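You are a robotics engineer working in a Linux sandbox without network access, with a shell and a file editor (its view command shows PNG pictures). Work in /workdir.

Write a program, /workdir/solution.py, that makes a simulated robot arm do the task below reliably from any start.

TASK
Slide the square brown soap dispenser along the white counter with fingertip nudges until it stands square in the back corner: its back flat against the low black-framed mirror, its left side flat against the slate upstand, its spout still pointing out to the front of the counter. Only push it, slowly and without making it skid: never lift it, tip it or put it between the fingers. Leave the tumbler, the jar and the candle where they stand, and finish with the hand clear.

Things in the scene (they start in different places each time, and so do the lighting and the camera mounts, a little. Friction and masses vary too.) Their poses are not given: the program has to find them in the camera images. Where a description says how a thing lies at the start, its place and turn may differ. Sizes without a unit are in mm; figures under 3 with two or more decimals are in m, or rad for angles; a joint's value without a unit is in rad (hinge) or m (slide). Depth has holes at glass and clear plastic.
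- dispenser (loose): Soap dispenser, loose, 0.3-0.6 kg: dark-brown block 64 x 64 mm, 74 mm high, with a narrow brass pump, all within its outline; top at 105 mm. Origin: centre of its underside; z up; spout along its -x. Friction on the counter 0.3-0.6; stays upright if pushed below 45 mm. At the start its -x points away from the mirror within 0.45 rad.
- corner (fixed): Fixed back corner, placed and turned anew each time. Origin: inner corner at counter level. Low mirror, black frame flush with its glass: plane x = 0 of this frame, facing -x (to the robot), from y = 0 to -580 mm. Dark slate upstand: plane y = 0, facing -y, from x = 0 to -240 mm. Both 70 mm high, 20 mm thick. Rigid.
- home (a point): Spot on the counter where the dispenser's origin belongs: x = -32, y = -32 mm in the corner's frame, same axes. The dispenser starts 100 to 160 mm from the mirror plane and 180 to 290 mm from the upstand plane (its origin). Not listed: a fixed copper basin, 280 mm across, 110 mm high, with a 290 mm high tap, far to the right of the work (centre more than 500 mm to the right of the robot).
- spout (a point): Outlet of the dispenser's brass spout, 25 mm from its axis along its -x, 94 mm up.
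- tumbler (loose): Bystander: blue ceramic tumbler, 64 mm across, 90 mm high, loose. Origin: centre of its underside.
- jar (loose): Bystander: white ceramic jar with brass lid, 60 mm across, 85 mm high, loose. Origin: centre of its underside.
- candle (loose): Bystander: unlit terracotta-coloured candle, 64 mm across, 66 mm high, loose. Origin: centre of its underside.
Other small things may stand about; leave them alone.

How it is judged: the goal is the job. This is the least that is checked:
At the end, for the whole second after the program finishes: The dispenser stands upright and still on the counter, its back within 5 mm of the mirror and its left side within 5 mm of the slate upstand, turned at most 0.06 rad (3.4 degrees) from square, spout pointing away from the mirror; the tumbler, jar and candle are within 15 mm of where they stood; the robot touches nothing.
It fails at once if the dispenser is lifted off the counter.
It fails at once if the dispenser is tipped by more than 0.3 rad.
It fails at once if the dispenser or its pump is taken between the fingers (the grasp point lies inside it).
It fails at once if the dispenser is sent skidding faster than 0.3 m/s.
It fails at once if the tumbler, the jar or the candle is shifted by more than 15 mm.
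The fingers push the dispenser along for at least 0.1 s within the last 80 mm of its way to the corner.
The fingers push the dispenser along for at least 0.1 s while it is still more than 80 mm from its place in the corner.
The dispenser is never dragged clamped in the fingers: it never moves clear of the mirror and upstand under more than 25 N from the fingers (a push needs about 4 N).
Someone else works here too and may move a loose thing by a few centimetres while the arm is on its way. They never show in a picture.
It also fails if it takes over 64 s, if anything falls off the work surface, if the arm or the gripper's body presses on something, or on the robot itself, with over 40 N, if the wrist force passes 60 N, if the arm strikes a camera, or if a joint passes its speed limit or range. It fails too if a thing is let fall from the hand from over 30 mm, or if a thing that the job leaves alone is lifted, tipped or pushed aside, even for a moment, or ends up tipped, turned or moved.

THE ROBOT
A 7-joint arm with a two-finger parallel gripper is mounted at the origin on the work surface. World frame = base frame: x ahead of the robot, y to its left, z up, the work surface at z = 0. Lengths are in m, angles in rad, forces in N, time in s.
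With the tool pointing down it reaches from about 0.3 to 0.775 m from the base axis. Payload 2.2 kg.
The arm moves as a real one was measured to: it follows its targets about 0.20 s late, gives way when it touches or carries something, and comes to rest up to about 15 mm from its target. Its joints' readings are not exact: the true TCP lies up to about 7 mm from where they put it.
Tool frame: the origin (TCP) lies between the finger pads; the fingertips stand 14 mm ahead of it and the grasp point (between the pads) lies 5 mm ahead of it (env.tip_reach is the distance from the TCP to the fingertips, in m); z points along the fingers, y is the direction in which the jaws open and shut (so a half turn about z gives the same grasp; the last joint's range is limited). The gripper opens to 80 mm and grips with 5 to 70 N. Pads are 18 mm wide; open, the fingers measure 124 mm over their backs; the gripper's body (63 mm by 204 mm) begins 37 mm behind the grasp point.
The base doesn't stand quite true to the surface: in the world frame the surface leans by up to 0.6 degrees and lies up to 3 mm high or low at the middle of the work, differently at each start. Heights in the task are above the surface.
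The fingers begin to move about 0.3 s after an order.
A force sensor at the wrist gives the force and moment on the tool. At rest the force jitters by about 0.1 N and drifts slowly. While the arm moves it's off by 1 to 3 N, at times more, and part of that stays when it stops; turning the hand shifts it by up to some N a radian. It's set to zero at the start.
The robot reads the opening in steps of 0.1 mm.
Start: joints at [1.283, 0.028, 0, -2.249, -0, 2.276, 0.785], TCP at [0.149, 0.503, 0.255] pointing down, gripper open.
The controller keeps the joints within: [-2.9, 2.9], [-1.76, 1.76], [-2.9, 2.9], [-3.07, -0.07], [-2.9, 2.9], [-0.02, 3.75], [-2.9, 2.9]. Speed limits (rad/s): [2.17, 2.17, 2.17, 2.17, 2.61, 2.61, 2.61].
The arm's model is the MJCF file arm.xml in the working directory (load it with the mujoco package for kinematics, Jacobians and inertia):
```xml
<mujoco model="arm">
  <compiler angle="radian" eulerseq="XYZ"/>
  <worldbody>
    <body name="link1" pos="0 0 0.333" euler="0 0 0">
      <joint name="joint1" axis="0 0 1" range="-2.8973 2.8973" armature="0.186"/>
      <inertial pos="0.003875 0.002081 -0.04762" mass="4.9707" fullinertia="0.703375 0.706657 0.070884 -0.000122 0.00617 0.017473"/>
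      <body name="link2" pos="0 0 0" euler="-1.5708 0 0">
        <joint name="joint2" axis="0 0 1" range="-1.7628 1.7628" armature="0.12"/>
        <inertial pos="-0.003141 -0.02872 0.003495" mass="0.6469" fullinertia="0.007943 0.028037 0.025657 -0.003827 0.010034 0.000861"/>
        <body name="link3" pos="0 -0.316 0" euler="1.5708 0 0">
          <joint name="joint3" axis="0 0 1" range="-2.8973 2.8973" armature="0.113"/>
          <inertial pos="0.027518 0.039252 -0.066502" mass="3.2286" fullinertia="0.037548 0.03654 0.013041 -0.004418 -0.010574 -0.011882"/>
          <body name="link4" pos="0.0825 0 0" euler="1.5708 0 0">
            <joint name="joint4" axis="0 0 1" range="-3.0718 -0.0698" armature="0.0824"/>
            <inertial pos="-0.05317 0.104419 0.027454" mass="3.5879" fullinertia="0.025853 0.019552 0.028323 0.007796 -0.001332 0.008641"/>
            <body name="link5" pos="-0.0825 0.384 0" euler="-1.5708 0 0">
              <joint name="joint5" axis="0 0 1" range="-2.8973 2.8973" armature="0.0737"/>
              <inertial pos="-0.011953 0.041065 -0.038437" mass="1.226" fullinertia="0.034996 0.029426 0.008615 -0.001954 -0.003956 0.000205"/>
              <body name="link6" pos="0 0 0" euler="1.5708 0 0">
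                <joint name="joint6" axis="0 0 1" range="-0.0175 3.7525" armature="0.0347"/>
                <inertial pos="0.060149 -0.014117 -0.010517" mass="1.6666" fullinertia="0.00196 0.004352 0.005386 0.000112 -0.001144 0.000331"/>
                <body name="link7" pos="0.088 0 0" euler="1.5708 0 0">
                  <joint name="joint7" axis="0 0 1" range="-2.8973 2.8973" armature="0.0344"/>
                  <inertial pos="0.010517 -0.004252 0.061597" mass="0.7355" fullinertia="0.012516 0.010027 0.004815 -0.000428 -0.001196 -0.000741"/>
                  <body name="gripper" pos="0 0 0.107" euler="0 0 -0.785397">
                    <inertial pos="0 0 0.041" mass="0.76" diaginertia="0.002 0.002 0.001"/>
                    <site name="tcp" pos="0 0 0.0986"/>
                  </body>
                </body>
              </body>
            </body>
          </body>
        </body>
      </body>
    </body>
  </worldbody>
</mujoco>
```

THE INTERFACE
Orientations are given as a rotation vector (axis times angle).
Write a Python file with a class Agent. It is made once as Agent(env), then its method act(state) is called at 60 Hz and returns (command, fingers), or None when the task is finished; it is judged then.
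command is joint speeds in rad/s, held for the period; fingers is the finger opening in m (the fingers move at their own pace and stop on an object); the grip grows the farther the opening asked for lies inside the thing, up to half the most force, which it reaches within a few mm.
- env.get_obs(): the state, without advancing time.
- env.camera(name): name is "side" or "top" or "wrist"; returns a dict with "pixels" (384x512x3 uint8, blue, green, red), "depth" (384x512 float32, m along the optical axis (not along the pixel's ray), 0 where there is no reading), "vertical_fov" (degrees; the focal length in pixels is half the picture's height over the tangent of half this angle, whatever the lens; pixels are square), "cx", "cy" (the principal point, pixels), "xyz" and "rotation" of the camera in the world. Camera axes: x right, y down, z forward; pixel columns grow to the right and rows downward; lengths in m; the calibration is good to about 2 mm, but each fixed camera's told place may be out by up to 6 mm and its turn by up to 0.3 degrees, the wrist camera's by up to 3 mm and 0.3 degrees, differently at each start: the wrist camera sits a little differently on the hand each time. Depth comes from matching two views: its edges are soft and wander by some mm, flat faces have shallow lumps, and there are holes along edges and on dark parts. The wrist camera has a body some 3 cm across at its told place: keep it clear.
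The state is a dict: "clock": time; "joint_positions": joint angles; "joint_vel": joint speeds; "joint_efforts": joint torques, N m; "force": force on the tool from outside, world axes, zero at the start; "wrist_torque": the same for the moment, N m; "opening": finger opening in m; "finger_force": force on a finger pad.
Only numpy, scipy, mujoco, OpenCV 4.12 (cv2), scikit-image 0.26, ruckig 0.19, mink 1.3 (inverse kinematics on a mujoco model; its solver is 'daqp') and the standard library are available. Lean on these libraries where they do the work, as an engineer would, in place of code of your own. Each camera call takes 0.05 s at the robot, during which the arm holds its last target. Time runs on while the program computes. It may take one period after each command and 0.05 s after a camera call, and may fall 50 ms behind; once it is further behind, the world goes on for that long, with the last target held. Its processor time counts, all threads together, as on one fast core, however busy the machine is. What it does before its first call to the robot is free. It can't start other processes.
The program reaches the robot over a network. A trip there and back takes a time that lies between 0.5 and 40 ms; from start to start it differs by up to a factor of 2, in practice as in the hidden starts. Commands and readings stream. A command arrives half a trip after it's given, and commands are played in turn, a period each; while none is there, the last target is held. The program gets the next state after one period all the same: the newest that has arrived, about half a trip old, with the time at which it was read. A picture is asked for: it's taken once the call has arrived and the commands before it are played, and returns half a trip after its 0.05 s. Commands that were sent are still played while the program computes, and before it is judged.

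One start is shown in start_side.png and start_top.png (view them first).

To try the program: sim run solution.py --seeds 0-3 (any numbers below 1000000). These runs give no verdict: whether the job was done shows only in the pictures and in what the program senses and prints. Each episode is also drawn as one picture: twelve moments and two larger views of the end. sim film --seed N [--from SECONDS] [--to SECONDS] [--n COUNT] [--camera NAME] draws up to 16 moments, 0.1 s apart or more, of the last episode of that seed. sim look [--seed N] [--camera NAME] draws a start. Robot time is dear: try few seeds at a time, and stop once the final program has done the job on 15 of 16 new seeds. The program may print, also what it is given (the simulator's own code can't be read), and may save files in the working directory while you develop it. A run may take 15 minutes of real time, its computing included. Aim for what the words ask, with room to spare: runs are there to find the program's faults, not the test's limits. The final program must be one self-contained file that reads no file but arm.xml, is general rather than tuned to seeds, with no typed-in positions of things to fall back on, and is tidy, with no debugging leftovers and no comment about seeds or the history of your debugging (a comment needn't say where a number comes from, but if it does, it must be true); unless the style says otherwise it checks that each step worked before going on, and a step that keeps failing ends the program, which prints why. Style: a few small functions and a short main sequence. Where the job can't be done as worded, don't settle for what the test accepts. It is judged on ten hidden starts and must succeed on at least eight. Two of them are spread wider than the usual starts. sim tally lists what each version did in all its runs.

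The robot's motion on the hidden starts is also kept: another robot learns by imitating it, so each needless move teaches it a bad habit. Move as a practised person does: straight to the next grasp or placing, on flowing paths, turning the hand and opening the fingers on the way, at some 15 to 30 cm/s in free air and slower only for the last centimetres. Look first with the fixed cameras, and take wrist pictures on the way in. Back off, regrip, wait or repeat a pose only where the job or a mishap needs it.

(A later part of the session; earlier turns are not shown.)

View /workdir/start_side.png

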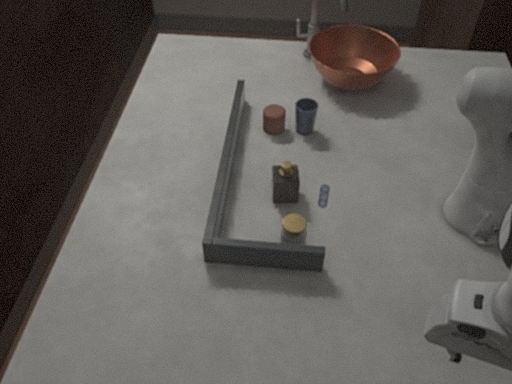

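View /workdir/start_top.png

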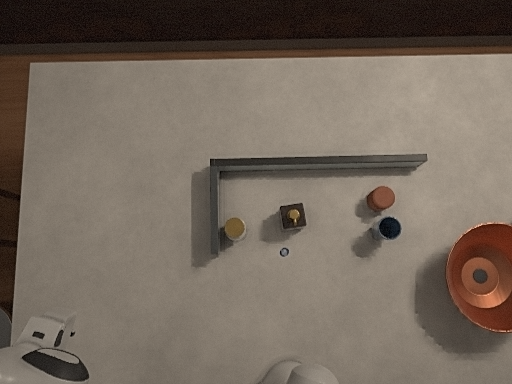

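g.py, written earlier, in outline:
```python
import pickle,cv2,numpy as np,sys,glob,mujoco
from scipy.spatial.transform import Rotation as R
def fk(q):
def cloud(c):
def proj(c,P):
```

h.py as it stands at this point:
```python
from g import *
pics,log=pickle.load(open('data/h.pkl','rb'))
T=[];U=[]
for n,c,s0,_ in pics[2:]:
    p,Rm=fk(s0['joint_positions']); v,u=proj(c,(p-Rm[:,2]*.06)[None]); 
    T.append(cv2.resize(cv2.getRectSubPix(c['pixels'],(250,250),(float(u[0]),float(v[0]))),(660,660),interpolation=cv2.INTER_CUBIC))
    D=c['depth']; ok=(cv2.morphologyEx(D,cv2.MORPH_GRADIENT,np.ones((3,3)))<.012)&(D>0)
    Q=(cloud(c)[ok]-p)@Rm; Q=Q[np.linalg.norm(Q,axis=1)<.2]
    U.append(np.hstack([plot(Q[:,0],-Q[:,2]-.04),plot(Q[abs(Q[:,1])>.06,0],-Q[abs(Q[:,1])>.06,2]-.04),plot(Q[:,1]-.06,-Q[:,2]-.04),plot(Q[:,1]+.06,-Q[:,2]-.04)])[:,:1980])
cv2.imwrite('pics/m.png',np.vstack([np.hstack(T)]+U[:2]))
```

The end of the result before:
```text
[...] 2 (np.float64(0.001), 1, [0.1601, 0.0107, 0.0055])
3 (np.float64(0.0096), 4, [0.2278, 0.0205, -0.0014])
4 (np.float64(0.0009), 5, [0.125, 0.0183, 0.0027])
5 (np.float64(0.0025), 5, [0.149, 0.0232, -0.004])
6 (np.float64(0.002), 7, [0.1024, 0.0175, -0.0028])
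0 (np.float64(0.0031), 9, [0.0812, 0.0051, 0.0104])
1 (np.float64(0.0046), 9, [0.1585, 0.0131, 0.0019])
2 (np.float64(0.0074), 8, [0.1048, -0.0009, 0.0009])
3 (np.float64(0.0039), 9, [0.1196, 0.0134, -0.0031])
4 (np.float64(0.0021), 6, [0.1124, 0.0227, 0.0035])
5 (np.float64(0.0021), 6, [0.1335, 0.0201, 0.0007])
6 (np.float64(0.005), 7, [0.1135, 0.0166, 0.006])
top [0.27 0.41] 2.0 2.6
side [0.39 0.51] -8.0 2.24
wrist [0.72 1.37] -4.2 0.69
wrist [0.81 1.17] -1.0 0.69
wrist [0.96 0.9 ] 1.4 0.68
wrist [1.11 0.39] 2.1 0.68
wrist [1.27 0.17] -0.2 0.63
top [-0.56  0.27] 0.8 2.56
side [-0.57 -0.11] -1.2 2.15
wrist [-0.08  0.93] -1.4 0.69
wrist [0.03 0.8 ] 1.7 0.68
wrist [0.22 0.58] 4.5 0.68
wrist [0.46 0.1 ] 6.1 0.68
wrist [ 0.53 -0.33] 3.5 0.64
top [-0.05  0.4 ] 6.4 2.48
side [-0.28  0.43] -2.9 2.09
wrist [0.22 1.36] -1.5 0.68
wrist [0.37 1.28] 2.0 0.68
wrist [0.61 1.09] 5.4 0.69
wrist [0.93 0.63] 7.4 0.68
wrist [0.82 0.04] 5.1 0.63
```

```bash
cd /workdir; cat > solution.py <<'E'
"""Push the soap dispenser into the corner: back to the mirror, then along it to the upstand.

The fixed cameras map the counter. The wrist camera finds the dispenser again just before each
stroke and checks the result. The hand's attitude is chosen per stroke to clear the other things.
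Unless said otherwise, places are in the corner's frame, with z the height above the counter.
"""
from collections import deque
from dataclasses import dataclass
from itertools import product

import cv2
import mink
import mujoco
import numpy as np
from scipy.optimize import least_squares
from scipy.spatial import cKDTree
from scipy.spatial.transform import Rotation

DT = 1 / 60

# Things
HALF, BLOCK_TOP = 0.032, 0.074
WALL_TOP, WALL_THICK, MIRROR_LENGTH, UPSTAND_LENGTH = 0.070, 0.020, 0.580, 0.240
TUMBLER_TOP = 0.090
CELL = 0.005                        # grid of the obstacle map

# Hand, in the tool frame
TIP_REACH, TIP_HALF_WIDTH, TIP_THICK = 0.0136, 0.009, 0.014
BODY_Z, BODY_HALF_LENGTH, BODY_HALF_WIDTH = -0.032, 0.104, 0.020
BODY_FLARE = 0.17                   # the body widens towards the flange
BODY_CORNERS = np.array(list(product((-BODY_HALF_WIDTH, BODY_HALF_WIDTH),
                                     (-BODY_HALF_LENGTH, BODY_HALF_LENGTH), (BODY_Z,))))
DOWN = np.diag([1.0, -1.0, -1.0])

# Strokes
PUSH_HEIGHT = 0.038
STANDOFF = 0.012                    # the fingers come down this far from the face
OVERRUN = 0.012                     # how far past its expected end a stroke may go
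HOVER_HEIGHT = 0.120                # lowest part of the hand between strokes
AIR_SPEED, DESCENT_SPEED, PUSH_SPEED, TOUCH_SPEED = 0.28, 0.15, 0.07, 0.018
TURN_SPEED = 1.5
SEAT_FORCE, HUG_FORCE, BUMP_FORCE = 8.0, 2.0, 16.0
GAP_TOLERANCE, YAW_TOLERANCE = 0.0035, 0.035
MAX_ROUNDS = 9


class Failure(Exception):
    """A step that cannot be completed."""


# ---------------------------------------------------------------- geometry

def rigid(rotation=np.eye(3), position=(0, 0, 0)):
    pose = np.eye(4)
    pose[:3, :3], pose[:3, 3] = rotation, position
    return pose


def planar(x, y, yaw):
    c, s = np.cos(yaw), np.sin(yaw)
    return rigid([[c, -s, 0], [s, c, 0], [0, 0, 1]], (x, y, 0))


def apply(pose, points):
    return points @ pose[:3, :3].T + pose[:3, 3]


def local(pose, points):
    return (points - pose[:3, 3]) @ pose[:3, :3]


def box_distance(*excess):
    """Signed distance to a box, from how far the points lie outside it along each axis."""
    excess = np.array(excess)
    return np.linalg.norm(np.maximum(excess, 0), axis=0) + np.minimum(excess.max(axis=0), 0)


def wall_distance(points):
    x, y, t = points[:, 0], points[:, 1], WALL_THICK
    return np.minimum(box_distance(np.maximum(-x, x - t), np.maximum(-MIRROR_LENGTH - y, y - t)),
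                      box_distance(np.maximum(-y, y - t), np.maximum(-UPSTAND_LENGTH - x, x - t)))


def block_distance(points, block):
    return box_distance(*(np.abs(local(planar(*block), points)[:, :2].T) - HALF))


def hand_distance(points, opening):
    """Distance from tool-frame points to the gripper's body and fingers."""
    x, y, z = np.abs(points[:, 0]), np.abs(points[:, 1]), points[:, 2]
    body = box_distance(x - BODY_HALF_WIDTH - BODY_FLARE * np.maximum(BODY_Z - z, 0),
                        y - BODY_HALF_LENGTH, z - BODY_Z)
    finger_thick = np.interp(z, (-0.022, -0.004), (0.026, TIP_THICK))
    fingers = box_distance(x - TIP_HALF_WIDTH, y - opening / 2 - finger_thick, z - TIP_REACH)
    return np.minimum(body, fingers)


# ---------------------------------------------------------------- seeing

class View:
    """One picture as a point cloud; pose is the camera's, in the frame of the points."""

    def __init__(self, picture, frame, stride=1):
        rows, columns = picture["depth"].shape
        self.focal = rows / 2 / np.tan(np.radians(picture["vertical_fov"]) / 2) / stride
        self.centre = np.array([picture["cx"], picture["cy"]]) / stride
        self.colour = picture["pixels"][::stride, ::stride]
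        depth = np.ascontiguousarray(cv2.medianBlur(picture["depth"], 3)[::stride, ::stride])
        v, u = np.indices(depth.shape)
        self.rays = np.dstack([(np.dstack([u, v]) - self.centre) / self.focal, np.ones(depth.shape)])
        kernel = np.ones((3, 3), np.uint8)
        self.valid = depth > 0
        self.holes = cv2.morphologyEx(np.uint8(~self.valid), cv2.MORPH_OPEN, kernel, iterations=2) > 0
        # Soft depth edges leave points hanging in the air; "solid" leaves those out.
        step = cv2.morphologyEx(depth, cv2.MORPH_GRADIENT, kernel)
        self.solid = self.valid & (step < 6 * depth / self.focal)
        self.frame = frame
        self.pose = frame @ rigid(Rotation.from_rotvec(picture["rotation"]).as_matrix(), picture["xyz"])
        self.points = apply(self.pose, self.rays * depth[..., None])

    def move(self, correction):
        self.frame, self.pose = correction @ self.frame, correction @ self.pose
        self.points = apply(correction, self.points)

    def between(self, low, high):
        return self.valid & (self.points[..., 2] > low) & (self.points[..., 2] < high)

    def rim(self):
        """Points on the upper edges of things about as high as the walls and the block."""
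        beside_drop = cv2.dilate(np.uint8(self.between(-0.02, 0.062)), np.ones((3, 3), np.uint8)) > 0
        return self.points[self.between(0.062, 0.082) & beside_drop]

    def in_hole(self, points):
        seen = local(self.pose, points)
        u, v = np.rint(seen[:, :2] / seen[:, 2:] * self.focal + self.centre).astype(int).T
        return self.holes[np.clip(v, 0, self.holes.shape[0] - 1), np.clip(u, 0, self.holes.shape[1] - 1)]


def thin(points, count):
    return points[::len(points) // count + 1]


def level(view, pivot):
    """Turn the view about pivot, and raise it, so that the counter around pivot lies at z = 0."""
    floor = thin(view.points[view.between(-0.03, 0.03)], 4000) - pivot
    floor = floor[np.hypot(floor[:, 0], floor[:, 1]) < 0.4]
    if len(floor) < 100:
        raise Failure("the counter is not in view")
    design, keep = np.c_[floor[:, :2], np.ones(len(floor))], slice(None)
    for _ in range(5):
        plane = np.linalg.lstsq(design[keep], floor[keep, 2], rcond=None)[0]
        error = np.abs(design @ plane - floor[:, 2])
        keep = error < 3 * np.median(error)
    turn = Rotation.from_rotvec([-plane[1], plane[0], 0]).as_matrix()
    view.move(rigid(turn, (pivot[0], pivot[1], -plane[2])) @ rigid(position=-pivot))


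def robust_fit(residuals, guess):
    for scale in (0.006, 0.0015):
        guess = least_squares(residuals, guess, loss="arctan", f_scale=scale, x_scale="jac", max_nfev=12).x
    return guess


def densest_strip(values):
    """Count and lower bound of the wall-thick strip that holds the most values."""
    if len(values) < 100:
        raise Failure("the mirror and the upstand are not in view")
    values = np.sort(values)
    counts = np.searchsorted(values, values + WALL_THICK) - np.arange(len(values))
    return counts.max(), values[counts.argmax()]


def rough_corner(view):
    """The corner's pose in a world-frame view: the longest wall top and the one square to it."""
    tops = view.points[view.between(WALL_TOP - 0.02, WALL_TOP + 0.02)]
    tops = tops[(tops[:, 0] > 0.2) & (np.hypot(tops[:, 0], tops[:, 1]) < 0.9)]
    yaw = max(np.arange(-0.7, 0.7, 0.01), key=lambda a: densest_strip(local(planar(0, 0, a), tops)[:, 0])[0])
    xs, ys, _ = local(planar(0, 0, yaw), tops).T
    x = densest_strip(xs)[1]
    y = densest_strip(ys[(xs < x) & (xs > x - UPSTAND_LENGTH)])[1]
    return planar(0, 0, yaw) @ planar(x, y, 0)


def align_to_walls(view):
    """Remove a fixed camera's calibration error by fitting its view to the counter and walls."""
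    level(view, np.array([-UPSTAND_LENGTH / 2, -MIRROR_LENGTH / 3, 0]))
    rim = view.rim()
    rim = rim[wall_distance(rim) < 0.025]
    fit = planar(*robust_fit(lambda p: wall_distance(apply(planar(*p), rim)), np.zeros(3)))
    if np.sum(np.abs(wall_distance(apply(fit, rim))) < 0.005) < 200:
        raise Failure("the mirror and the upstand were not recognised")
    view.move(fit)


def find_block(view):
    """The dispenser's (x, y, yaw), or None: a pump amid a flat top, refined on that top's edges."""
    near = np.all(np.abs(view.points[..., :2] + (0.15, 0.25)) < (0.15, 0.25), axis=-1)
    pump = view.points[view.between(0.090, 0.112) & near]
    top = view.points[view.between(BLOCK_TOP - 0.007, BLOCK_TOP + 0.007) & near & view.solid]
    if not len(pump) or not len(top):
        return None
    tree, seeds = cKDTree(top[:, :2]), thin(pump, 100)[:, :2]
    seed = seeds[tree.query_ball_point(seeds, 1.2 * HALF, return_length=True).argmax()]
    rim = view.rim()
    rim = rim[(np.linalg.norm(rim[:, :2] - seed, axis=1) < 1.8 * HALF) & (wall_distance(rim) > 0.006)]
    if len(rim) < 30:
        return None
    guesses = [(*seed, yaw) for yaw in np.arange(-0.75, 0.8, 0.15)]
    guess = min(guesses, key=lambda block: np.abs(block_distance(rim, block)).mean())
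    block = robust_fit(lambda block: block_distance(rim, block), guess)
    pixel = np.linalg.norm(view.pose[:3, 3] - (*seed, BLOCK_TOP)) / view.focal
    matched = np.sum(np.abs(block_distance(rim, block)) < 0.002 + pixel) * pixel
    return block if matched > 3 * HALF else None


def solid_things(top):
    """(x, y, height) of everything that stands up in the top view."""
    standing = top.between(0.025, 0.15)
    height = cv2.dilate(np.float32(top.points[..., 2] * standing), np.ones((5, 5), np.uint8))
    # The blue tumbler's rim is too thin to show its full height in the depth.
    blue = top.colour[..., 0] > 1.2 * top.colour[..., 2]
    height[blue] = np.maximum(height[blue], TUMBLER_TOP)
    return np.c_[top.points[standing][:, :2], height[standing]]


def clear_things(top, side):
    """(x, y, height) of glass and clear plastic, from where the two views' depth holes cross."""
    count, labels = cv2.connectedComponents(np.uint8(top.holes))
    eye, heights, found = top.pose[:3, 3], np.arange(0, 0.15, CELL), [np.empty((0, 3))]
    for label in range(1, count):
        rays = top.rays[labels == label] @ top.pose[:3, :3].T
        rays /= rays[:, 2:]
        crossing = heights[side.in_hole(eye + np.outer(heights - eye[2], rays.mean(axis=0)))]
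        found.append(eye + rays * ((crossing.max() if len(crossing) else TUMBLER_TOP) - eye[2]))
    return np.vstack(found)


class Scene:
    """What is known of the counter. frame takes the arm's world coordinates to the corner's."""

    def __init__(self, env):
        self.env = env
        top, side = (View(env.camera(name), np.eye(4)) for name in ("top", "side"))
        to_corner = np.linalg.inv(rough_corner(top))
        for view in (top, side):
            view.move(to_corner)
            align_to_walls(view)
        self.frame, self.side_frame = top.frame, side.frame
        self.block = find_block(top)
        if self.block is None:
            raise Failure("the dispenser was not found")
        self.heights = np.zeros((90, 130), np.float32)
        self.add_obstacles(np.vstack([solid_things(top), clear_things(top, side)]))

    def add_obstacles(self, points):
        """Enter points in the height map, and sample its tops and sides for clearance checks."""
        points = points[(wall_distance(points) > 0.012) & (block_distance(points, self.block) > 0.015)]
        cells = np.rint(-points[:, :2] / CELL).astype(int)
        inside = np.all((cells >= 0) & (cells < self.heights.shape), axis=1)
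        np.maximum.at(self.heights, tuple(cells[inside].T), points[inside, 2])
        foot = np.maximum(cv2.erode(self.heights, np.ones((3, 3), np.uint8)), 0.015)
        layers = [self.heights - drop for drop in np.arange(0, 0.14, 0.015, dtype=np.float32)]
        self.obstacles = np.vstack([np.c_[-CELL * np.argwhere(z >= foot), z[z >= foot]] for z in layers])

    def locate_hand(self, tcp):
        """Take a wrist picture and shift frame so that it is right where the hand now is."""
        view = View(self.env.camera("wrist"), self.frame, stride=2)
        level(view, apply(self.frame, tcp))
        rim = view.rim()
        rim = rim[(wall_distance(rim) < 0.018) & (block_distance(rim, self.block) > 0.015)]
        if len(rim) > 40:
            # The shift is a residual too, which keeps it at zero along a lone wall.
            shift = robust_fit(lambda p: np.r_[wall_distance(rim + (*p, 0)), p], np.zeros(2))
            view.move(planar(*shift, 0))
        self.frame = rigid(position=apply(view.frame, tcp) - apply(self.frame, tcp)) @ self.frame
        return view

    def watch_bystanders(self):
        """Add whatever the side camera now sees standing, in case something has been moved."""
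        view = View(self.env.camera("side"), self.side_frame, stride=2)
        self.add_obstacles(view.points[view.between(0.03, 0.095) & view.solid])

    def to_world(self, pose):
        return np.linalg.inv(self.frame) @ pose


# ---------------------------------------------------------------- planning

@dataclass
class Stroke:
    """One push: axis 0 is to the mirror, on both fingertips; axis 1 is along it, on one corner."""
    block: np.ndarray
    axis: int
    opening: float
    lean: float         # of the hand, back from the pushed face
    roll: float         # about the line of the push; positive raises the hand's left end
    swing: float = 0.0  # about the fingers; positive draws the hand's left end back

    def __post_init__(self):
        self.length = max(-HALF - self.block[self.axis], 0.001)
        attitude = Rotation.from_euler("XYZ", (self.roll, -self.lean, self.swing)).as_matrix() @ DOWN
        if self.axis == 0:
            tip = (TIP_HALF_WIDTH, 0, TIP_REACH)
            contact = (-HALF, 0, PUSH_HEIGHT - 0.012 * abs(self.roll))
        else:
            # Pushing a little outside the middle steers the block against the mirror.
            tip = (TIP_HALF_WIDTH, TIP_THICK, TIP_REACH)
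            contact = (-HALF, 0.008, PUSH_HEIGHT)
        self.hand = planar(0, 0, self.axis * np.pi / 2) @ rigid(attitude, contact - attitude @ tip)

    def block_at(self, travel):
        """The block goes the way it faces, and is steered square early on its way to the mirror."""
        x, y, yaw = self.block
        if self.axis == 1:
            return np.array([x, y + travel, 0])
        if travel < 0:
            return np.array([x + travel * np.cos(yaw), y + travel * np.sin(yaw), yaw])
        bend = max(0.7 * self.length, 0.01)
        done = min(travel / bend, 1)
        return np.array([x + travel, y + yaw * bend * done * (1 - done / 2), yaw * (1 - done)])

    def pose(self, travel):
        return planar(*self.block_at(travel)) @ self.hand

    def clearances(self):
        """The hand's least distance to loose things, to the walls and to the counter."""
        poses = [self.pose(travel) for travel in np.linspace(-STANDOFF, self.length, 8)]
        return poses, apply(poses[0], BODY_CORNERS)[:, 2].min()

    def awkwardness(self):
        narrow = self.axis == 0 and self.opening < 0.02
        return abs(self.roll) + 0.5 * self.swing + abs(self.lean - 0.3) + 0.5 * narrow


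WALL_EDGES = np.array([(t, -s, WALL_TOP) for t in (0, WALL_THICK) for s in np.arange(0, MIRROR_LENGTH, CELL)]
                      + [(-s, t, WALL_TOP) for t in (0, WALL_THICK) for s in np.arange(0, UPSTAND_LENGTH, CELL)])


def clearances(stroke, obstacles):
    """The hand's least distances during a stroke: to loose things, the walls and the counter."""
    poses = [stroke.pose(travel) for travel in np.linspace(-STANDOFF, stroke.length, 6)]
    to_points = [hand_distance(np.vstack([local(pose, points) for pose in poses]), stroke.opening).min(initial=1)
                 for points in (obstacles, WALL_EDGES)]
    return np.array([*to_points, apply(poses[0], BODY_CORNERS)[:, 2].min()])


def open_axis(block):
    """The axis along which the block has to be pushed next, or None if it is home."""
    gaps = -block[:2] - HALF + HALF * abs(block[2])
    if gaps[0] > GAP_TOLERANCE:
        return 0
    return 1 if gaps[1] > GAP_TOLERANCE or abs(block[2]) > YAW_TOLERANCE else None


def plan(scene):
    """The next stroke, in the plainest attitude that leaves room, or None if none is needed."""
    axis = open_axis(scene.block)
    if axis is None:
        return None
    if axis == 0:
        options = product((0.026, 0.010), (0.26, 0.33, 0.45), np.linspace(-0.48, 0.48, 9))
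    else:
        options = [(0.0, 0.17 + 0.3 * swing, roll, swing)
                   for roll, swing in product((0, -0.08, -0.16, -0.24), (0.12, 0.25, 0.4, 0.55))]
    best, least, room = None, np.inf, None
    for stroke in sorted((Stroke(scene.block, axis, *option) for option in options), key=Stroke.awkwardness):
        if stroke.awkwardness() >= least:
            break
        distances = clearances(stroke, scene.obstacles)
        cost = stroke.awkwardness() + 5 * np.exp(-distances / (0.007, 0.004, 0.005)).sum()
        if cost < least:
            best, least, room = stroke, cost, distances.min()
    if room < -0.003:
        raise Failure("there is no room for the hand beside the dispenser")
    return best


def above(pose):
    """The same hand pose, raised clear of everything on the counter."""
    lowest = min(apply(pose, BODY_CORNERS)[:, 2].min(), pose[2, 3] - TIP_REACH - CELL)
    return rigid(position=(0, 0, HOVER_HEIGHT - lowest)) @ pose


# ---------------------------------------------------------------- moving

def to_vector(pose):
    return np.r_[pose[:3, 3], Rotation.from_matrix(pose[:3, :3] @ DOWN).as_euler("ZYX")]


def to_pose(vector):
    return rigid(Rotation.from_euler("ZYX", vector[3:]).as_matrix() @ DOWN, vector[:3])


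class Arm:
    """Follows a moving world-frame goal, rounding its corners and making up for lag and friction."""
    SMOOTHING, DELAY = 18, 8        # periods
    LEAD = 0.08                     # s
    TRIM_GAIN, TRIM_LIMIT = 3.0, 0.06
    FRICTION = np.array([0.006, 0.010, 0.006, 0.010, 0.018, 0.018, 0.015])

    def __init__(self, state):
        model = mujoco.MjModel.from_xml_path("arm.xml")
        self.state, self.opening = state, state["opening"]
        self.target = np.array(state["joint_positions"])
        self.wanted, self.measured = mink.Configuration(model, self.target), mink.Configuration(model)
        self.reach = mink.FrameTask("tcp", "site", position_cost=1.0, orientation_cost=0.3)
        self.posture = mink.PostureTask(model, cost=[0.001, 0.001, 0.003, 0.001, 0.001, 0.001, 0.0003], gain=0.01)
        self.posture.set_target(self.target * [0, 1, 1, 1, 1, 1, 0])
        self.limits = [mink.ConfigurationLimit(model, min_distance_from_limits=0.1),
                       mink.VelocityLimit(model, {f"joint{i}": 1.8 for i in range(1, 8)})]
        self.goals = deque([to_vector(self.pose())] * self.SMOOTHING, self.SMOOTHING)
        self.history = deque([self.target] * self.DELAY, self.DELAY)
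        self.trim, self.friction = np.zeros(7), np.zeros(7)
        self.forces = deque([state["force"]], 4)

    def sense(self, state):
        self.state = state
        self.forces.append(state["force"])

    def force(self):
        return np.mean(self.forces, axis=0)

    def pose(self):
        self.measured.update(self.state["joint_positions"])
        return self.measured.get_transform_frame_to_world("tcp", "site").as_matrix()

    def step(self, goal):
        """The command for one period."""
        self.goals.append(goal)
        self.reach.set_target(mink.SE3.from_matrix(to_pose(np.mean(self.goals, axis=0))))
        speed = mink.solve_ik(self.wanted, [self.reach, self.posture], DT, "daqp", limits=self.limits)
        self.wanted.integrate_inplace(speed, DT)
        # Errors at speed are mostly lag, which the trim must not wind up on.
        gain = self.TRIM_GAIN / (1 + (np.abs(speed).max() / 0.5) ** 2)
        error = np.clip(self.history[0] - self.state["joint_positions"], -0.02, 0.02)
        self.trim = np.clip(self.trim + gain * error * DT, -self.TRIM_LIMIT, self.TRIM_LIMIT)
        self.friction = np.clip(self.friction + 3 * speed * DT, -self.FRICTION, self.FRICTION)
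        self.history.append(self.wanted.q)
        target = self.wanted.q + self.LEAD * speed + self.friction + self.trim
        command = np.clip((target - self.target) / DT, -1.9, 1.9)
        self.target = self.target + command * DT
        return command, self.opening

    def glide(self, pose, speed):
        """Move the goal in a line. The hand trails it, so one glide flows into the next."""
        start, end = self.goals[-1], to_vector(pose)
        time = max(np.linalg.norm((end - start)[:3]) / speed, np.linalg.norm((end - start)[3:]) / TURN_SPEED)
        for goal in np.linspace(start, end, int(time / DT) + 2)[1:]:
            yield self.step(goal)

    def catch_up(self, time):
        for _ in range(round(time / DT)):
            yield self.step(self.goals[-1])

    def halt(self):
        """Drop the part of the path that is still being smoothed; returns the pose held."""
        self.goals.extend([np.mean(self.goals, axis=0)] * self.SMOOTHING)
        return to_pose(self.goals[-1])


def fly_in(arm, scene, stroke):
    """Swing in over the upstand, taking a wrist picture of it in passing."""
    hover = above(stroke.pose(-STANDOFF))
    via = to_vector(scene.to_world(rigid(hover[:3, :3], (-0.85 * UPSTAND_LENGTH, -0.04, 0.20))))
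    via[3:] += 0.25 * (arm.goals[-1][3:] - via[3:])
    arm.opening = stroke.opening
    yield from arm.glide(to_pose(via), AIR_SPEED)
    scene.locate_hand(arm.pose()[:3, 3])


def look(arm, scene):
    """Find the dispenser from the wrist as the hand arrives; from higher up if it is out of view."""
    for _ in range(3):
        yield from arm.catch_up(0.2)
        block = find_block(scene.locate_hand(arm.pose()[:3, 3]))
        if block is not None:
            scene.block = block
            return
        yield from arm.glide(rigid(position=(0, 0, 0.06)) @ to_pose(arm.goals[-1]), AIR_SPEED)
    raise Failure("the wrist camera cannot find the dispenser")


def descend(arm, scene, stroke):
    """Bring the fingers down beside the face; returns False if they meet something."""
    rest = arm.force()
    for command in arm.glide(scene.to_world(stroke.pose(-STANDOFF)), DESCENT_SPEED):
        if np.linalg.norm(arm.force() - rest) > SEAT_FORCE:
            return False
        yield command
    return True


def push(arm, scene, stroke):
    """Slide the block until the wall stops it, keeping it lightly on the mirror when going along."""
    rest, travel, hug = arm.force(), -STANDOFF, 0.0
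    while travel < stroke.length + OVERRUN:
        load = scene.frame[:3, :3] @ (rest - arm.force())
        left = stroke.length - travel
        if np.linalg.norm(load) > BUMP_FORCE or (left < 0 and load[stroke.axis] > SEAT_FORCE):
            break
        if stroke.axis == 1 and travel > 0.02:
            hug = np.clip(hug + 0.003 * (HUG_FORCE - load[0]) * DT, -0.003, 0.008)
        travel += DT * np.clip(min(0.035 + 2 * max(travel, 0), 3 * left), TOUCH_SPEED, PUSH_SPEED)
        yield arm.step(to_vector(scene.to_world(planar(hug, 0, 0) @ stroke.pose(travel))))
    scene.block = stroke.block_at(np.clip(travel, 0, stroke.length))


def withdraw(arm, scene, stroke):
    """Ease off the face before rising, so that the fingers do not drag the block up."""
    pose = rigid(position=-STANDOFF * np.eye(3)[stroke.axis]) @ scene.frame @ arm.halt()
    yield from arm.glide(scene.to_world(pose), 0.04)
    yield from arm.glide(scene.to_world(above(pose)), DESCENT_SPEED)


def same_start(a, b):
    """Whether the hand can come straight down on stroke b from above stroke a."""
    corners = [apply(stroke.pose(-STANDOFF), BODY_CORNERS) for stroke in (a, b)]
    return np.linalg.norm(corners[0] - corners[1], axis=1).max() < 0.02


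def job(env, arm):
    scene = Scene(env)
    stroke = plan(scene)
    if stroke is None:
        return
    yield from fly_in(arm, scene, stroke)
    for _ in range(MAX_ROUNDS):
        if stroke is not None:
            arm.opening = stroke.opening
            yield from arm.glide(scene.to_world(above(stroke.pose(-STANDOFF))), AIR_SPEED)
        yield from look(arm, scene)
        if open_axis(scene.block) is None:
            yield from arm.catch_up(0.15)
            return
        yield from arm.catch_up(0.05)
        scene.watch_bystanders()
        expected, stroke = stroke, plan(scene)
        arm.opening = stroke.opening
        if expected is None or expected.axis != stroke.axis:
            continue
        yield from arm.glide(scene.to_world(above(stroke.pose(-STANDOFF))), AIR_SPEED)
        if (yield from descend(arm, scene, stroke)):
            yield from push(arm, scene, stroke)
        yield from withdraw(arm, scene, stroke)
        stroke = plan(scene)
    raise Failure("the dispenser is still not square in the corner")


class Agent:
    def __init__(self, env):
        self.arm = Arm(env.get_obs())
        self.job = job(env, self.arm)

    def act(self, state):
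        self.arm.sense(state)
        try:
            return next(self.job)
        except StopIteration:
            print("Done: the dispenser stands square in the corner.")
        except Failure as reason:
            print(f"Stopped: {reason}.")
        return None
E
cat > off.py <<'E'
import pickle,glob,time,numpy as np,cv2,solution as S
np.set_printoptions(precision=1,suppress=True,linewidth=150)
class Env:
    def camera(s,n): return s.p[n]
T=[]
for fn in sorted(glob.glob('data/p_*')):
    pics,log=pickle.load(open(fn,'rb')); e=Env(); e.p={'top':pics[0][1],'side':pics[1][1]}
    t=time.process_time(); sc=S.Scene(e); print('scene',time.process_time()-t,sc.block*1e3,len(sc.obstacles))
    a=S.Arm(pics[0][2]); h0=sc.heights.copy()
    t=time.process_time(); s=S.plan(sc); print(time.process_time()-t,s,S.clearances(s,sc.obstacles)*1e3)
    for i in (4,7,10):
        e.p['wrist']=pics[i][1]; a.sense(pics[i][2]); f=sc.frame.copy(); t=time.process_time()
        b=S.find_block(sc.locate_hand(a.pose()[:3,3])); print(i,time.process_time()-t,(sc.frame-f)[:3,3]*1e3,b if b is None else b*1e3)
    e.p['side']=pics[6][1]; t=time.process_time(); sc.watch_bystanders(); print(time.process_time()-t)
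    sc.block=s.block_at(s.length); s=S.plan(sc); print(s,S.clearances(s,sc.obstacles)*1e3)
    T.append(np.vstack([h0,sc.heights]))
cv2.imwrite('pics/m.png',cv2.resize(cv2.applyColorMap(np.uint8(np.hstack(T)/.15*255),cv2.COLORMAP_TURBO),None,fx=4,fy=4,interpolation=0))
E
OPENBLAS_NUM_THREADS=1 python off.py
```

View /workdir/pics/m.png

```text
scene 0.11200477999999997 [-144.4 -214.  -576.1] 2353
0.0261343 Stroke(block=array([-0.1, -0.2, -0.6]), axis=0, opening=0.026, lean=0.26, roll=np.float64(-0.12), swing=0.0) [-0.1 65.1 60.5]
4 0.010535749999999955 [ 1.7 -4.   0.6] None
7 0.01031095999999998 [-0.   0.   0.2] [-145.8 -220.6 -321.8]
10 0.011678939999999971 [-0.   0.   1.2] [-142.9 -224.5 -310.9]
0.0023854599999999504
Stroke(block=array([-0. , -0.2, -0. ]), axis=1, opening=0.0, lean=0.20600000000000002, roll=0, swing=0.12) [13.   7.7 73.9]
scene 0.08211701999999999 [-125.9 -288.4   88.1] 2124
0.01281598000000006 Stroke(block=array([-0.1, -0.3,  0.1]), axis=0, opening=0.026, lean=0.26, roll=np.float64(0.12), swing=0.0) [17.  65.1 60.5]
4 0.010017989999999921 [-5.9  6.8 -2.9] None
7 0.010328000000000004 [ 0.   0.  -1.4] [-125.7 -288.5   41.7]
10 0.011639869999999997 [ 0.  -0.   1.1] [-127.3 -294.3   31.5]
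0.002334539999999996
Stroke(block=array([-0. , -0.3,  0. ]), axis=1, opening=0.0, lean=0.245, roll=-0.16, swing=0.25) [18.2 14.5 50.9]
scene 0.10262939000000004 [-124.  -184.6 -468.9] 2561
0.027414220000000045 Stroke(block=array([-0.1, -0.2, -0.5]), axis=0, opening=0.026, lean=0.26, roll=np.float64(0.48), swing=0.0) [14.4 65.1 16.7]
4 0.00976142000000002 [ 0.3 -0.   0.2] None
7 0.010461849999999995 [ 0.   0.  -0.3] [-128.8 -189.4 -435.2]
10 0.011624000000000079 [0.  0.  1.2] [-125.2 -192.6 -444. ]
0.002315920000000027
Stroke(block=array([-0. , -0.2, -0. ]), axis=1, opening=0.0, lean=0.335, roll=-0.16, swing=0.55) [25.1 15.3 38.9]
```

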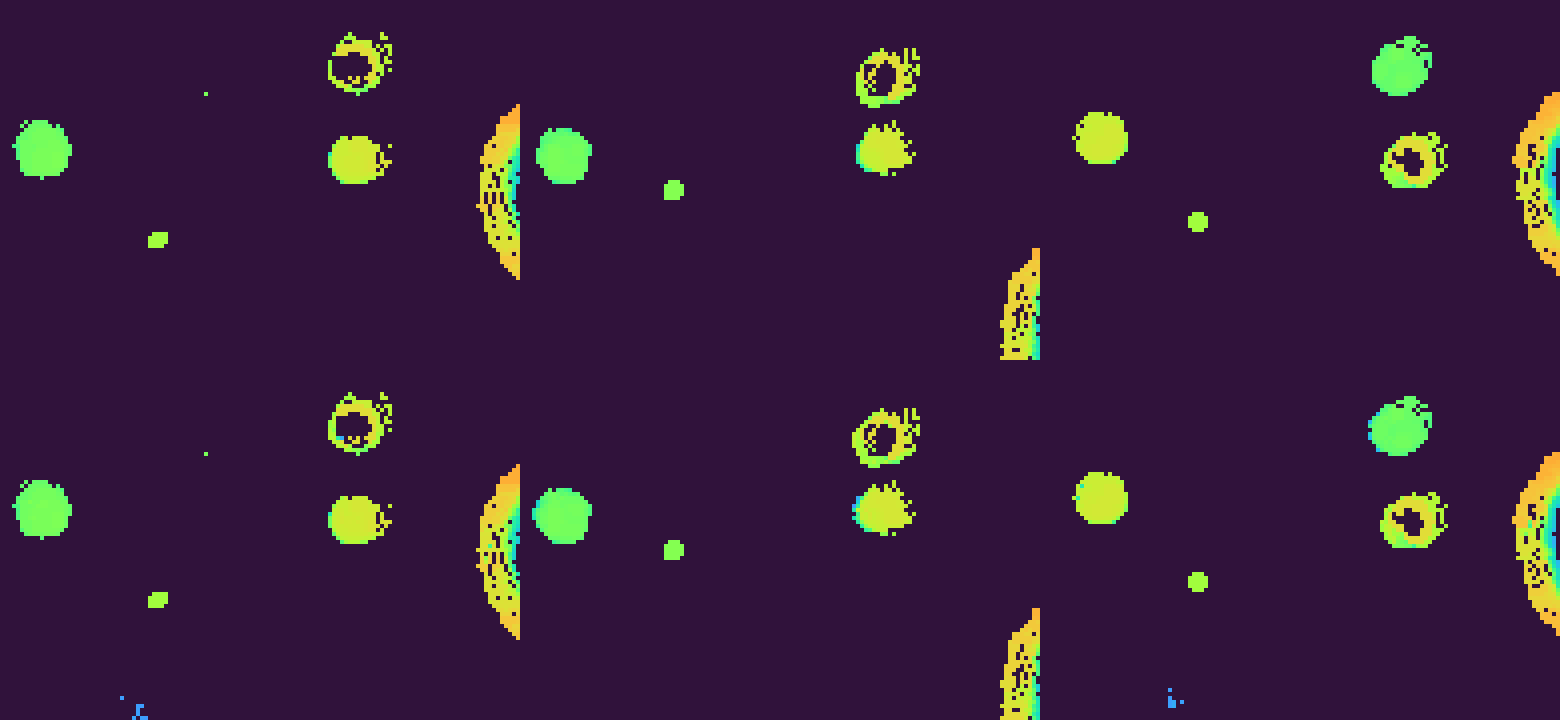

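```bash
cd /workdir; cat > off2.py <<'E'
import pickle,glob,time,numpy as np,cv2,solution as S
class Env:
    def camera(s,n): return s.p[n]
T=[]
def px(P): return (60-P[:,1]*2000).astype(int),(60-P[:,0]*2000).astype(int)
for fn in sorted(glob.glob('data/p_*')):
    pics,log=pickle.load(open(fn,'rb')); e=Env(); e.p={'top':pics[0][1],'side':pics[1][1]}; sc=S.Scene(e)
    ims=[]
    for group in(((0,sc.frame,(0,0,255)),(1,sc.side_frame,(0,160,0))),((4,sc.frame,(255,0,0)),(7,sc.frame,(0,0,0)),(10,sc.frame,(255,0,255)),(0,sc.frame,(0,0,255)))):
      im=np.full((600,720,3),255,'u1'); cv2.rectangle(im,(20,20),(60,540),(180,180,180));cv2.rectangle(im,(20,20),(1220,60),(180,180,180))
      for i,f,c in group:
        v=S.View(pics[i][1],f,1 if i<2 else 2)
        if i>1: a=S.Arm(pics[i][2]); S.level(v,S.apply(f,a.pose()[:3,3]))
        for u,w in zip(*px(v.rim())): cv2.circle(im,(int(u),int(w)),1,c,-1)
      ims.append(im)
    T.append(np.vstack(ims))
cv2.imwrite('pics/m.png',np.hstack(T))
E
python off2.py
```

View /workdir/pics/m.png

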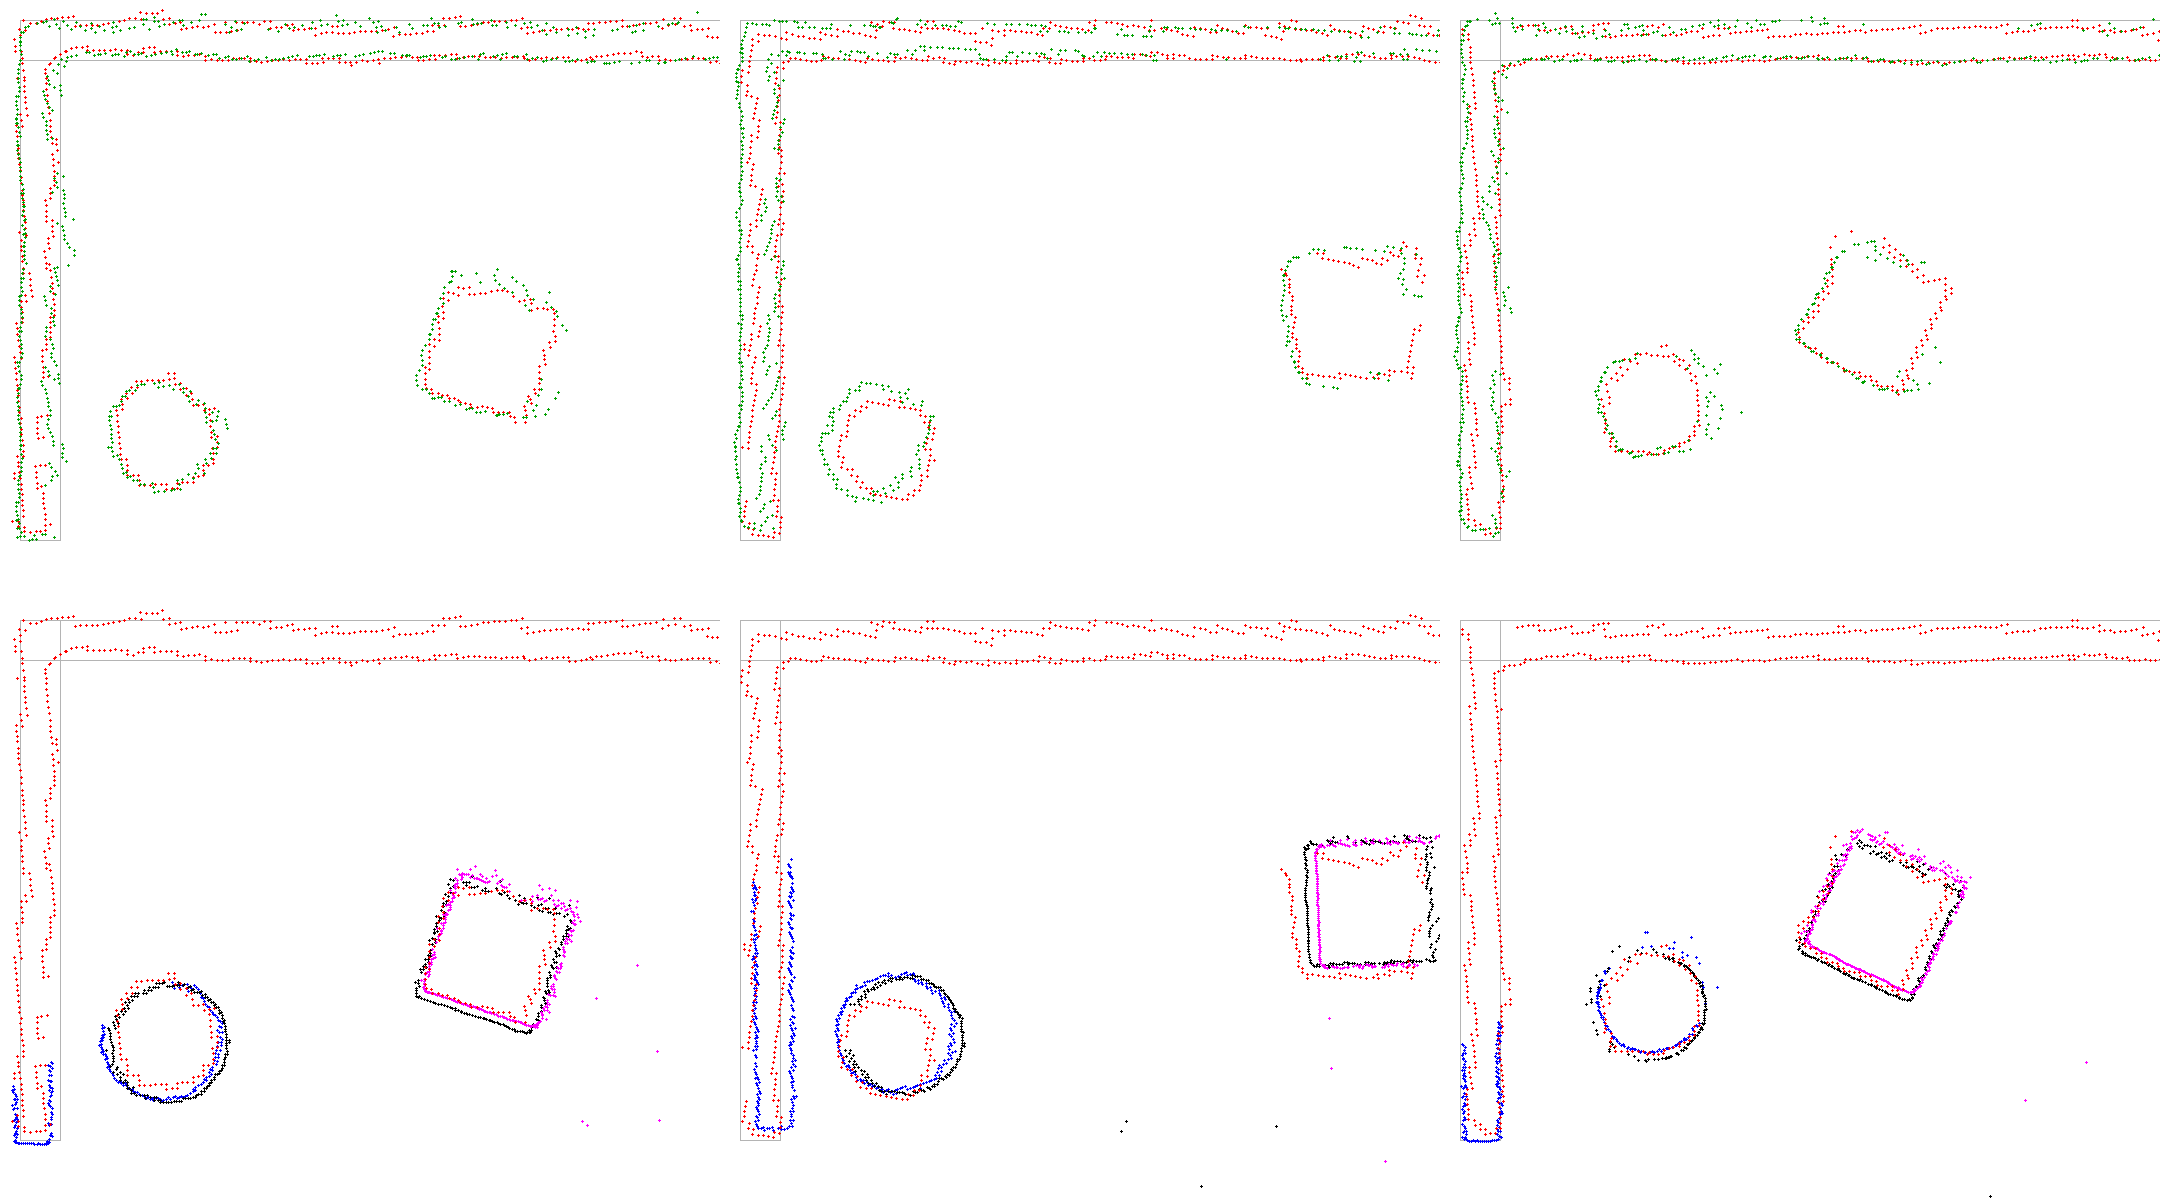

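```bash
cd /workdir; cat > ed.py <<'E'
def sub(*pairs):
    s=open('solution.py').read()
    for a,b in zip(pairs[::2],pairs[1::2]):
        assert s.count(a)==1,(s.count(a),a); s=s.replace(a,b)
    open('solution.py','w').write(s)
def cut(a,b,new=''):
    s=open('solution.py').read(); i=s.index(a); j=s.index(b,i); open('solution.py','w').write(s[:i]+new+s[j:])
E
python - <<'E'
from ed import *
cut('    def rim(self):','    def in_hole','''    def pixel(self):
        """Roughly a pixel's size on the wall tops; rim points lie this far inside the true edges."""
        return (WALL_TOP - self.pose[2, 3]) / self.pose[2, 2] / self.focal

    def rim(self):
        """Points on the upper edges of things about as high as the walls and the block."""
        tops = self.between(0.062, 0.082)
        edge = tops & (cv2.dilate(np.uint8(self.between(-0.02, 0.062)), KERNEL) > 0)
        points, sight = self.points[edge], self.pose[:3, 3] - self.points[edge]
        # Points smeared down behind an edge go back up their rays.
        crest = cv2.dilate(self.points[..., 2] * tops, KERNEL)[edge]
        return points + sight * (~self.solid[edge] * (crest - points[:, 2]) / sight[:, 2])[:, None]

''')
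cut('    def clearances(self)','    def awkwardness')
cut('def same_start','def job')
sub('''        kernel = np.ones((3, 3), np.uint8)
''','','MORPH_OPEN, kernel','MORPH_OPEN, KERNEL','MORPH_GRADIENT, kernel','MORPH_GRADIENT, KERNEL',
'DT = 1 / 60\n','DT = 1 / 60\nKERNEL = np.ones((3, 3), np.uint8)\n',
'self.heights, np.ones((3, 3), np.uint8))','self.heights, KERNEL)',
'np.float32(top.points[..., 2] * standing), np.ones((5, 5), np.uint8))','top.points[..., 2] * standing, KERNEL, iterations=2)',
'''def robust_fit(residuals, guess):
    for scale in (0.006, 0.0015):
        guess = least_squares(residuals, guess, loss="arctan", f_scale=scale, x_scale="jac", max_nfev=12).x
    return guess
''','''def robust_fit(residuals, guess, noise):
    """Fit (x, y) or (x, y, yaw), first loosely and then ignoring what is well beyond the noise."""
    for scale in (0.008, 2 * noise):
        guess = guess + least_squares(lambda step: residuals(guess + step), np.zeros(len(guess)), loss="cauchy",
                                      f_scale=scale, x_scale=(0.003, 0.003, 0.03)[:len(guess)], max_nfev=12).x
    return guess
''',
'wall_distance(apply(planar(*p), rim)), np.zeros(3)))','wall_distance(apply(planar(*p), rim)) + pixel, np.zeros(3), pixel))',
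'''    rim = view.rim()
    rim = rim[wall_distance(rim) < 0.025]''','''    rim, pixel = view.rim(), view.pixel()
    rim = rim[wall_distance(rim) < 0.025]''',
'''    rim = view.rim()
    rim = rim[(np.linalg''','''    rim, pixel = view.rim(), view.pixel()
    rim = rim[(np.linalg''',
'''    guesses = [(*seed, yaw) for yaw in np.arange(-0.75, 0.8, 0.15)]
    guess = min(guesses, key=lambda block: np.abs(block_distance(rim, block)).mean())
    block = robust_fit(lambda block: block_distance(rim, block), guess)
    pixel = np.linalg.norm(view.pose[:3, 3] - (*seed, BLOCK_TOP)) / view.focal
''','''    guesses = [np.r_[seed, yaw] for yaw in np.arange(-0.75, 0.8, 0.15)]
    guess = min(guesses, key=lambda block: np.abs(block_distance(rim, block) + pixel).mean())
    block = robust_fit(lambda block: block_distance(rim, block) + pixel, guess, pixel)
''',
'''return_length=True).argmax()]
''','''return_length=True).argmax()]
    seed = np.median(pump[np.linalg.norm(pump[:, :2] - seed, axis=1) < HALF, :2], axis=0)
''',
'''        rim = view.rim()
        rim = rim[(wall_d''','''        rim, pixel = view.rim(), view.pixel()
        rim = rim[(wall_d''',
'wall_distance(rim + (*p, 0)), p], np.zeros(2))','wall_distance(rim + (*p, 0)) + pixel, p], np.zeros(2), pixel)')
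E
OPENBLAS_NUM_THREADS=1 python off.py
cat > tail.py <<'E'

# ---- development wrapper
import pickle
np.set_printoptions(precision=1,suppress=True,linewidth=170)
class _Env:
    def __init__(s,e): s.e=e; s.pics=[]
    def get_obs(s): return s.e.get_obs()
    def camera(s,n):
        c=s.e.camera(n); s.pics.append((n,c,_G['a'].arm.state,_G['sc'].frame.copy() if 'sc' in _G else None)); return c
_G={'ph':'start'}
def _t(): return '%.2f'%_G['a'].arm.state['clock']
_plan=plan
def plan(sc):
    _G['sc']=sc; s=_plan(sc)
    if s: print(_t(),' plan',sc.block*1e3,'ax',s.axis,'op %.3f lean %.2f roll %.2f swing %.2f'%(s.opening,s.lean,s.roll,s.swing),clearances(s,sc.obstacles)*1e3)
    return s
_fb=find_block
def find_block(v):
    b=_fb(v); print(_t(),'seen',b if b is None else b*1e3,'frame',_G['sc'].frame[:3,3]*1e3 if 'sc' in _G else v.frame[:3,3]*1e3); return b
def _wrap(n):
    f=globals()[n]
    def g(*a):
        _G['ph']=n; r=yield from f(*a); _G['ph']='move'
        if r is False: print(_t(),n,'FAILED')
        return r
    globals()[n]=g
for _n in('fly_in','look','descend','push','withdraw'): _wrap(_n)
_A=Agent
class Agent(_A):
    def __init__(s,env):
        _G['a']=s; s.e=_Env(env); s.log=[]; super().__init__(s.e)
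    def act(s,st):
        r=super().act(st)
        if 'sc' in _G: s.log.append((st,_G['ph'],_G['sc'].frame,np.mean(s.arm.goals,0),s.arm.trim,s.arm.wanted.q))
        if r is None:
            for n in('top','side'): s.e.camera(n)
            fn='data/r_%d.pkl'%(abs(s.e.pics[0][1]['xyz'][0])*1e6); print(fn); pickle.dump((s.e.pics,s.log),open(fn,'wb'))
        return r
E
cat > tr.py <<'E'
from g import *
import solution as S
np.set_printoptions(precision=1,suppress=True,linewidth=190,floatmode='fixed',sign=' ')
pics,log=pickle.load(open(sys.argv[1],'rb')); st=int(sys.argv[2]) if len(sys.argv)>2 else 10
P=np.array([fk(l[0]['joint_positions'])[0] for l in log])
for i in range(8,len(log),st):
    s,ph,f,g,trim,_=log[i]; p,Rm=fk(s['joint_positions']); v=S.to_vector(S.rigid(Rm,p)); e=v-log[i-8][3]
    print('%5.2f %-8s'%(s['clock'],ph),S.apply(f,p)*1e3,'v%4.0f'%(np.linalg.norm(P[i]-P[i-3])/(s['clock']-log[i-3][0]['clock'])*1e3),'err',f[:3,:3]@e[:3]*1e3,np.degrees(e[3:]),'F',-f[:3,:3]@s['force'])
W=[c['pixels'] for n,c,*_ in pics if n=='wrist'][-4:]; Z=[]
for c in [c for n,c,*_ in pics if n=='wrist'][-4:]:
    z=cv2.applyColorMap(np.clip((cloud(c)[...,2]+.01)/.13*255,0,255).astype('u1'),cv2.COLORMAP_TURBO); z[c['depth']==0]=0; Z.append(z)
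cv2.imwrite('pics/m.png',np.vstack([np.hstack(W),np.hstack(Z)]))
E
cat solution.py tail.py > dev.py; sim run dev.py --seeds 1
```

```text
scene 0.09295600999999998 [-144.5 -217.1 -277.3] 2290
0.007967749999999996 Stroke(block=array([-0.1, -0.2, -0.3]), axis=0, opening=0.026, lean=0.26, roll=np.float64(0.24), swing=0.0) [36.1 65.1 46. ]
4 0.009092729999999993 [ 4.4 -0.3  0.6] None
7 0.009188750000000023 [0.  0.  0.2] [-143.4 -219.  -312.9]
10 0.009474559999999965 [0.  0.  1.2] [-140.2 -222.5 -316.1]
0.0021111699999999956
Stroke(block=array([-0. , -0.2, -0. ]), axis=1, opening=0.0, lean=0.29000000000000004, roll=-0.16, swing=0.4) [29.8 14.8 45.1]
scene 0.06906845999999994 [-126.4 -283.4   26.9] 2109
0.016362589999999955 Stroke(block=array([-0.1, -0.3,  0. ]), axis=0, opening=0.026, lean=0.26, roll=np.float64(0.12), swing=0.0) [15.6 65.1 60.5]
4 0.008849129999999983 [-7.2  3.8 -2.9] None
7 0.009011810000000064 [ 0.   0.  -1.4] [-126.1 -286.6   40. ]
10 0.009839619999999938 [0.  0.  1.1] [-127.1 -292.3   38.7]
0.0021854299999999327
Stroke(block=array([-0. , -0.3,  0. ]), axis=1, opening=0.0, lean=0.245, roll=-0.16, swing=0.25) [18.3 14.5 50.9]
scene 0.08537486899999991 [-125.  -183.7 -456.9] 2575
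0.028178150000000013 Stroke(block=array([-0.1, -0.2, -0.5]), axis=0, opening=0.026, lean=0.26, roll=np.float64(0.48), swing=0.0) [14.7 65.1 16.7]
4 0.008379139999999952 [ 0.1 -2.   0.2] None
7 0.00913472999999998 [ 0.   0.  -0.3] [-128.3 -189.1 -435.1]
10 0.009793350000000034 [0.  0.  1.2] [-124.4 -192.2 -451.1]
0.00216607000000002
Stroke(block=array([-0. , -0.2, -0. ]), axis=1, opening=0.0, lean=0.335, roll=-0.16, swing=0.55) [26.4 15.3 38.9]
seed 1: ran (27.56 s, 0.06 s of it while the program computed)
  peaks (forces smoothed over 0.04 s; joint_speed as a share of its limit): {'wrist_N': 11.59, 'joint_speed': 0.71}
  printed:
    0.00 seen [-126.4 -283.4   26.9] frame [-584.9 -151.8   -5.3]
    0.00  plan [-126.4 -283.4   26.9] ax 0 op 0.026 lean 0.26 roll 0.12 swing 0.00 [15.6 65.1 60.5]
    2.85 seen [-120.3 -292.1   42.5] frame [-584.9 -146.8   -9.2]
    2.96  plan [-120.3 -292.1   42.5] ax 0 op 0.026 lean 0.26 roll 0.00 swing 0.00 [15.3 66.8 74.6]
    7.46  plan [ -32.  -290.8    0. ] ax 1 op 0.000 lean 0.24 roll -0.08 swing 0.25 [18.3 10.9 59.7]
    8.91 seen [ -32.9 -302.6   -1.7] frame [-590.7 -146.8   -9.2]
    9.02  plan [ -32.9 -302.6   -1.7] ax 1 op 0.000 lean 0.21 roll 0.00 swing 0.12 [19.1  7.7 73.9]
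    16.25 seen [-34.7 -47.2  20.3] frame [-593.2 -139.    -7.9]
    16.37  plan [-34.7 -47.2  20.3] ax 1 op 0.000 lean 0.29 roll -0.16 swing 0.40 [35.2 15.5 45.1]
    16.91 seen [-35.9 -47.3  12.9] frame [-592.6 -137.7   -8.1]
    17.02  plan [-35.9 -47.3  12.9] ax 0 op 0.026 lean 0.26 roll 0.24 swing 0.00 [37.3 14.1 46. ]
    18.73 seen [-35.1 -47.9  11.1] frame [-593.2 -140.4   -8.6]
    18.83  plan [-35.1 -47.9  11.1] ax 1 op 0.000 lean 0.29 roll -0.16 swing 0.40 [35.1 15.6 45.1]
    20.53 seen [-36.9 -47.8  16.5] frame [-592.3 -137.7   -8.1]
    20.65  plan [-36.9 -47.8  16.5] ax 0 op 0.026 lean 0.26 roll 0.24 swing 0.00 [36.4 14.3 46. ]
    22.34 seen [-34.7 -48.3  13.3] frame [-593.  -140.4   -8.6]
    22.46  plan [-34.7 -48.3  13.3] ax 1 op 0.000 lean 0.29 roll -0.16 swing 0.40 [35.2 15.5 45.1]
    24.15 seen [-36.8 -48.   17.4] frame [-592.2 -137.8   -8.1]
    24.27  plan [-36.8 -48.   17.4] ax 0 op 0.026 lean 0.26 roll 0.24 swing 0.00 [36.5 14.3 46. ]
    25.97 seen [-34.8 -48.3  21.1] frame [-593.1 -140.3   -8.6]
    26.07  plan [-34.8 -48.3  21.1] ax 1 op 0.000 lean 0.29 roll -0.16 swing 0.40 [35.2 15.5 45.1]
    Stopped: the dispenser is still not square in the corner.
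    data/r_318206.pkl
seed 1 drawn, picture: /workdir/pics/film_5_1.png
1 run
```

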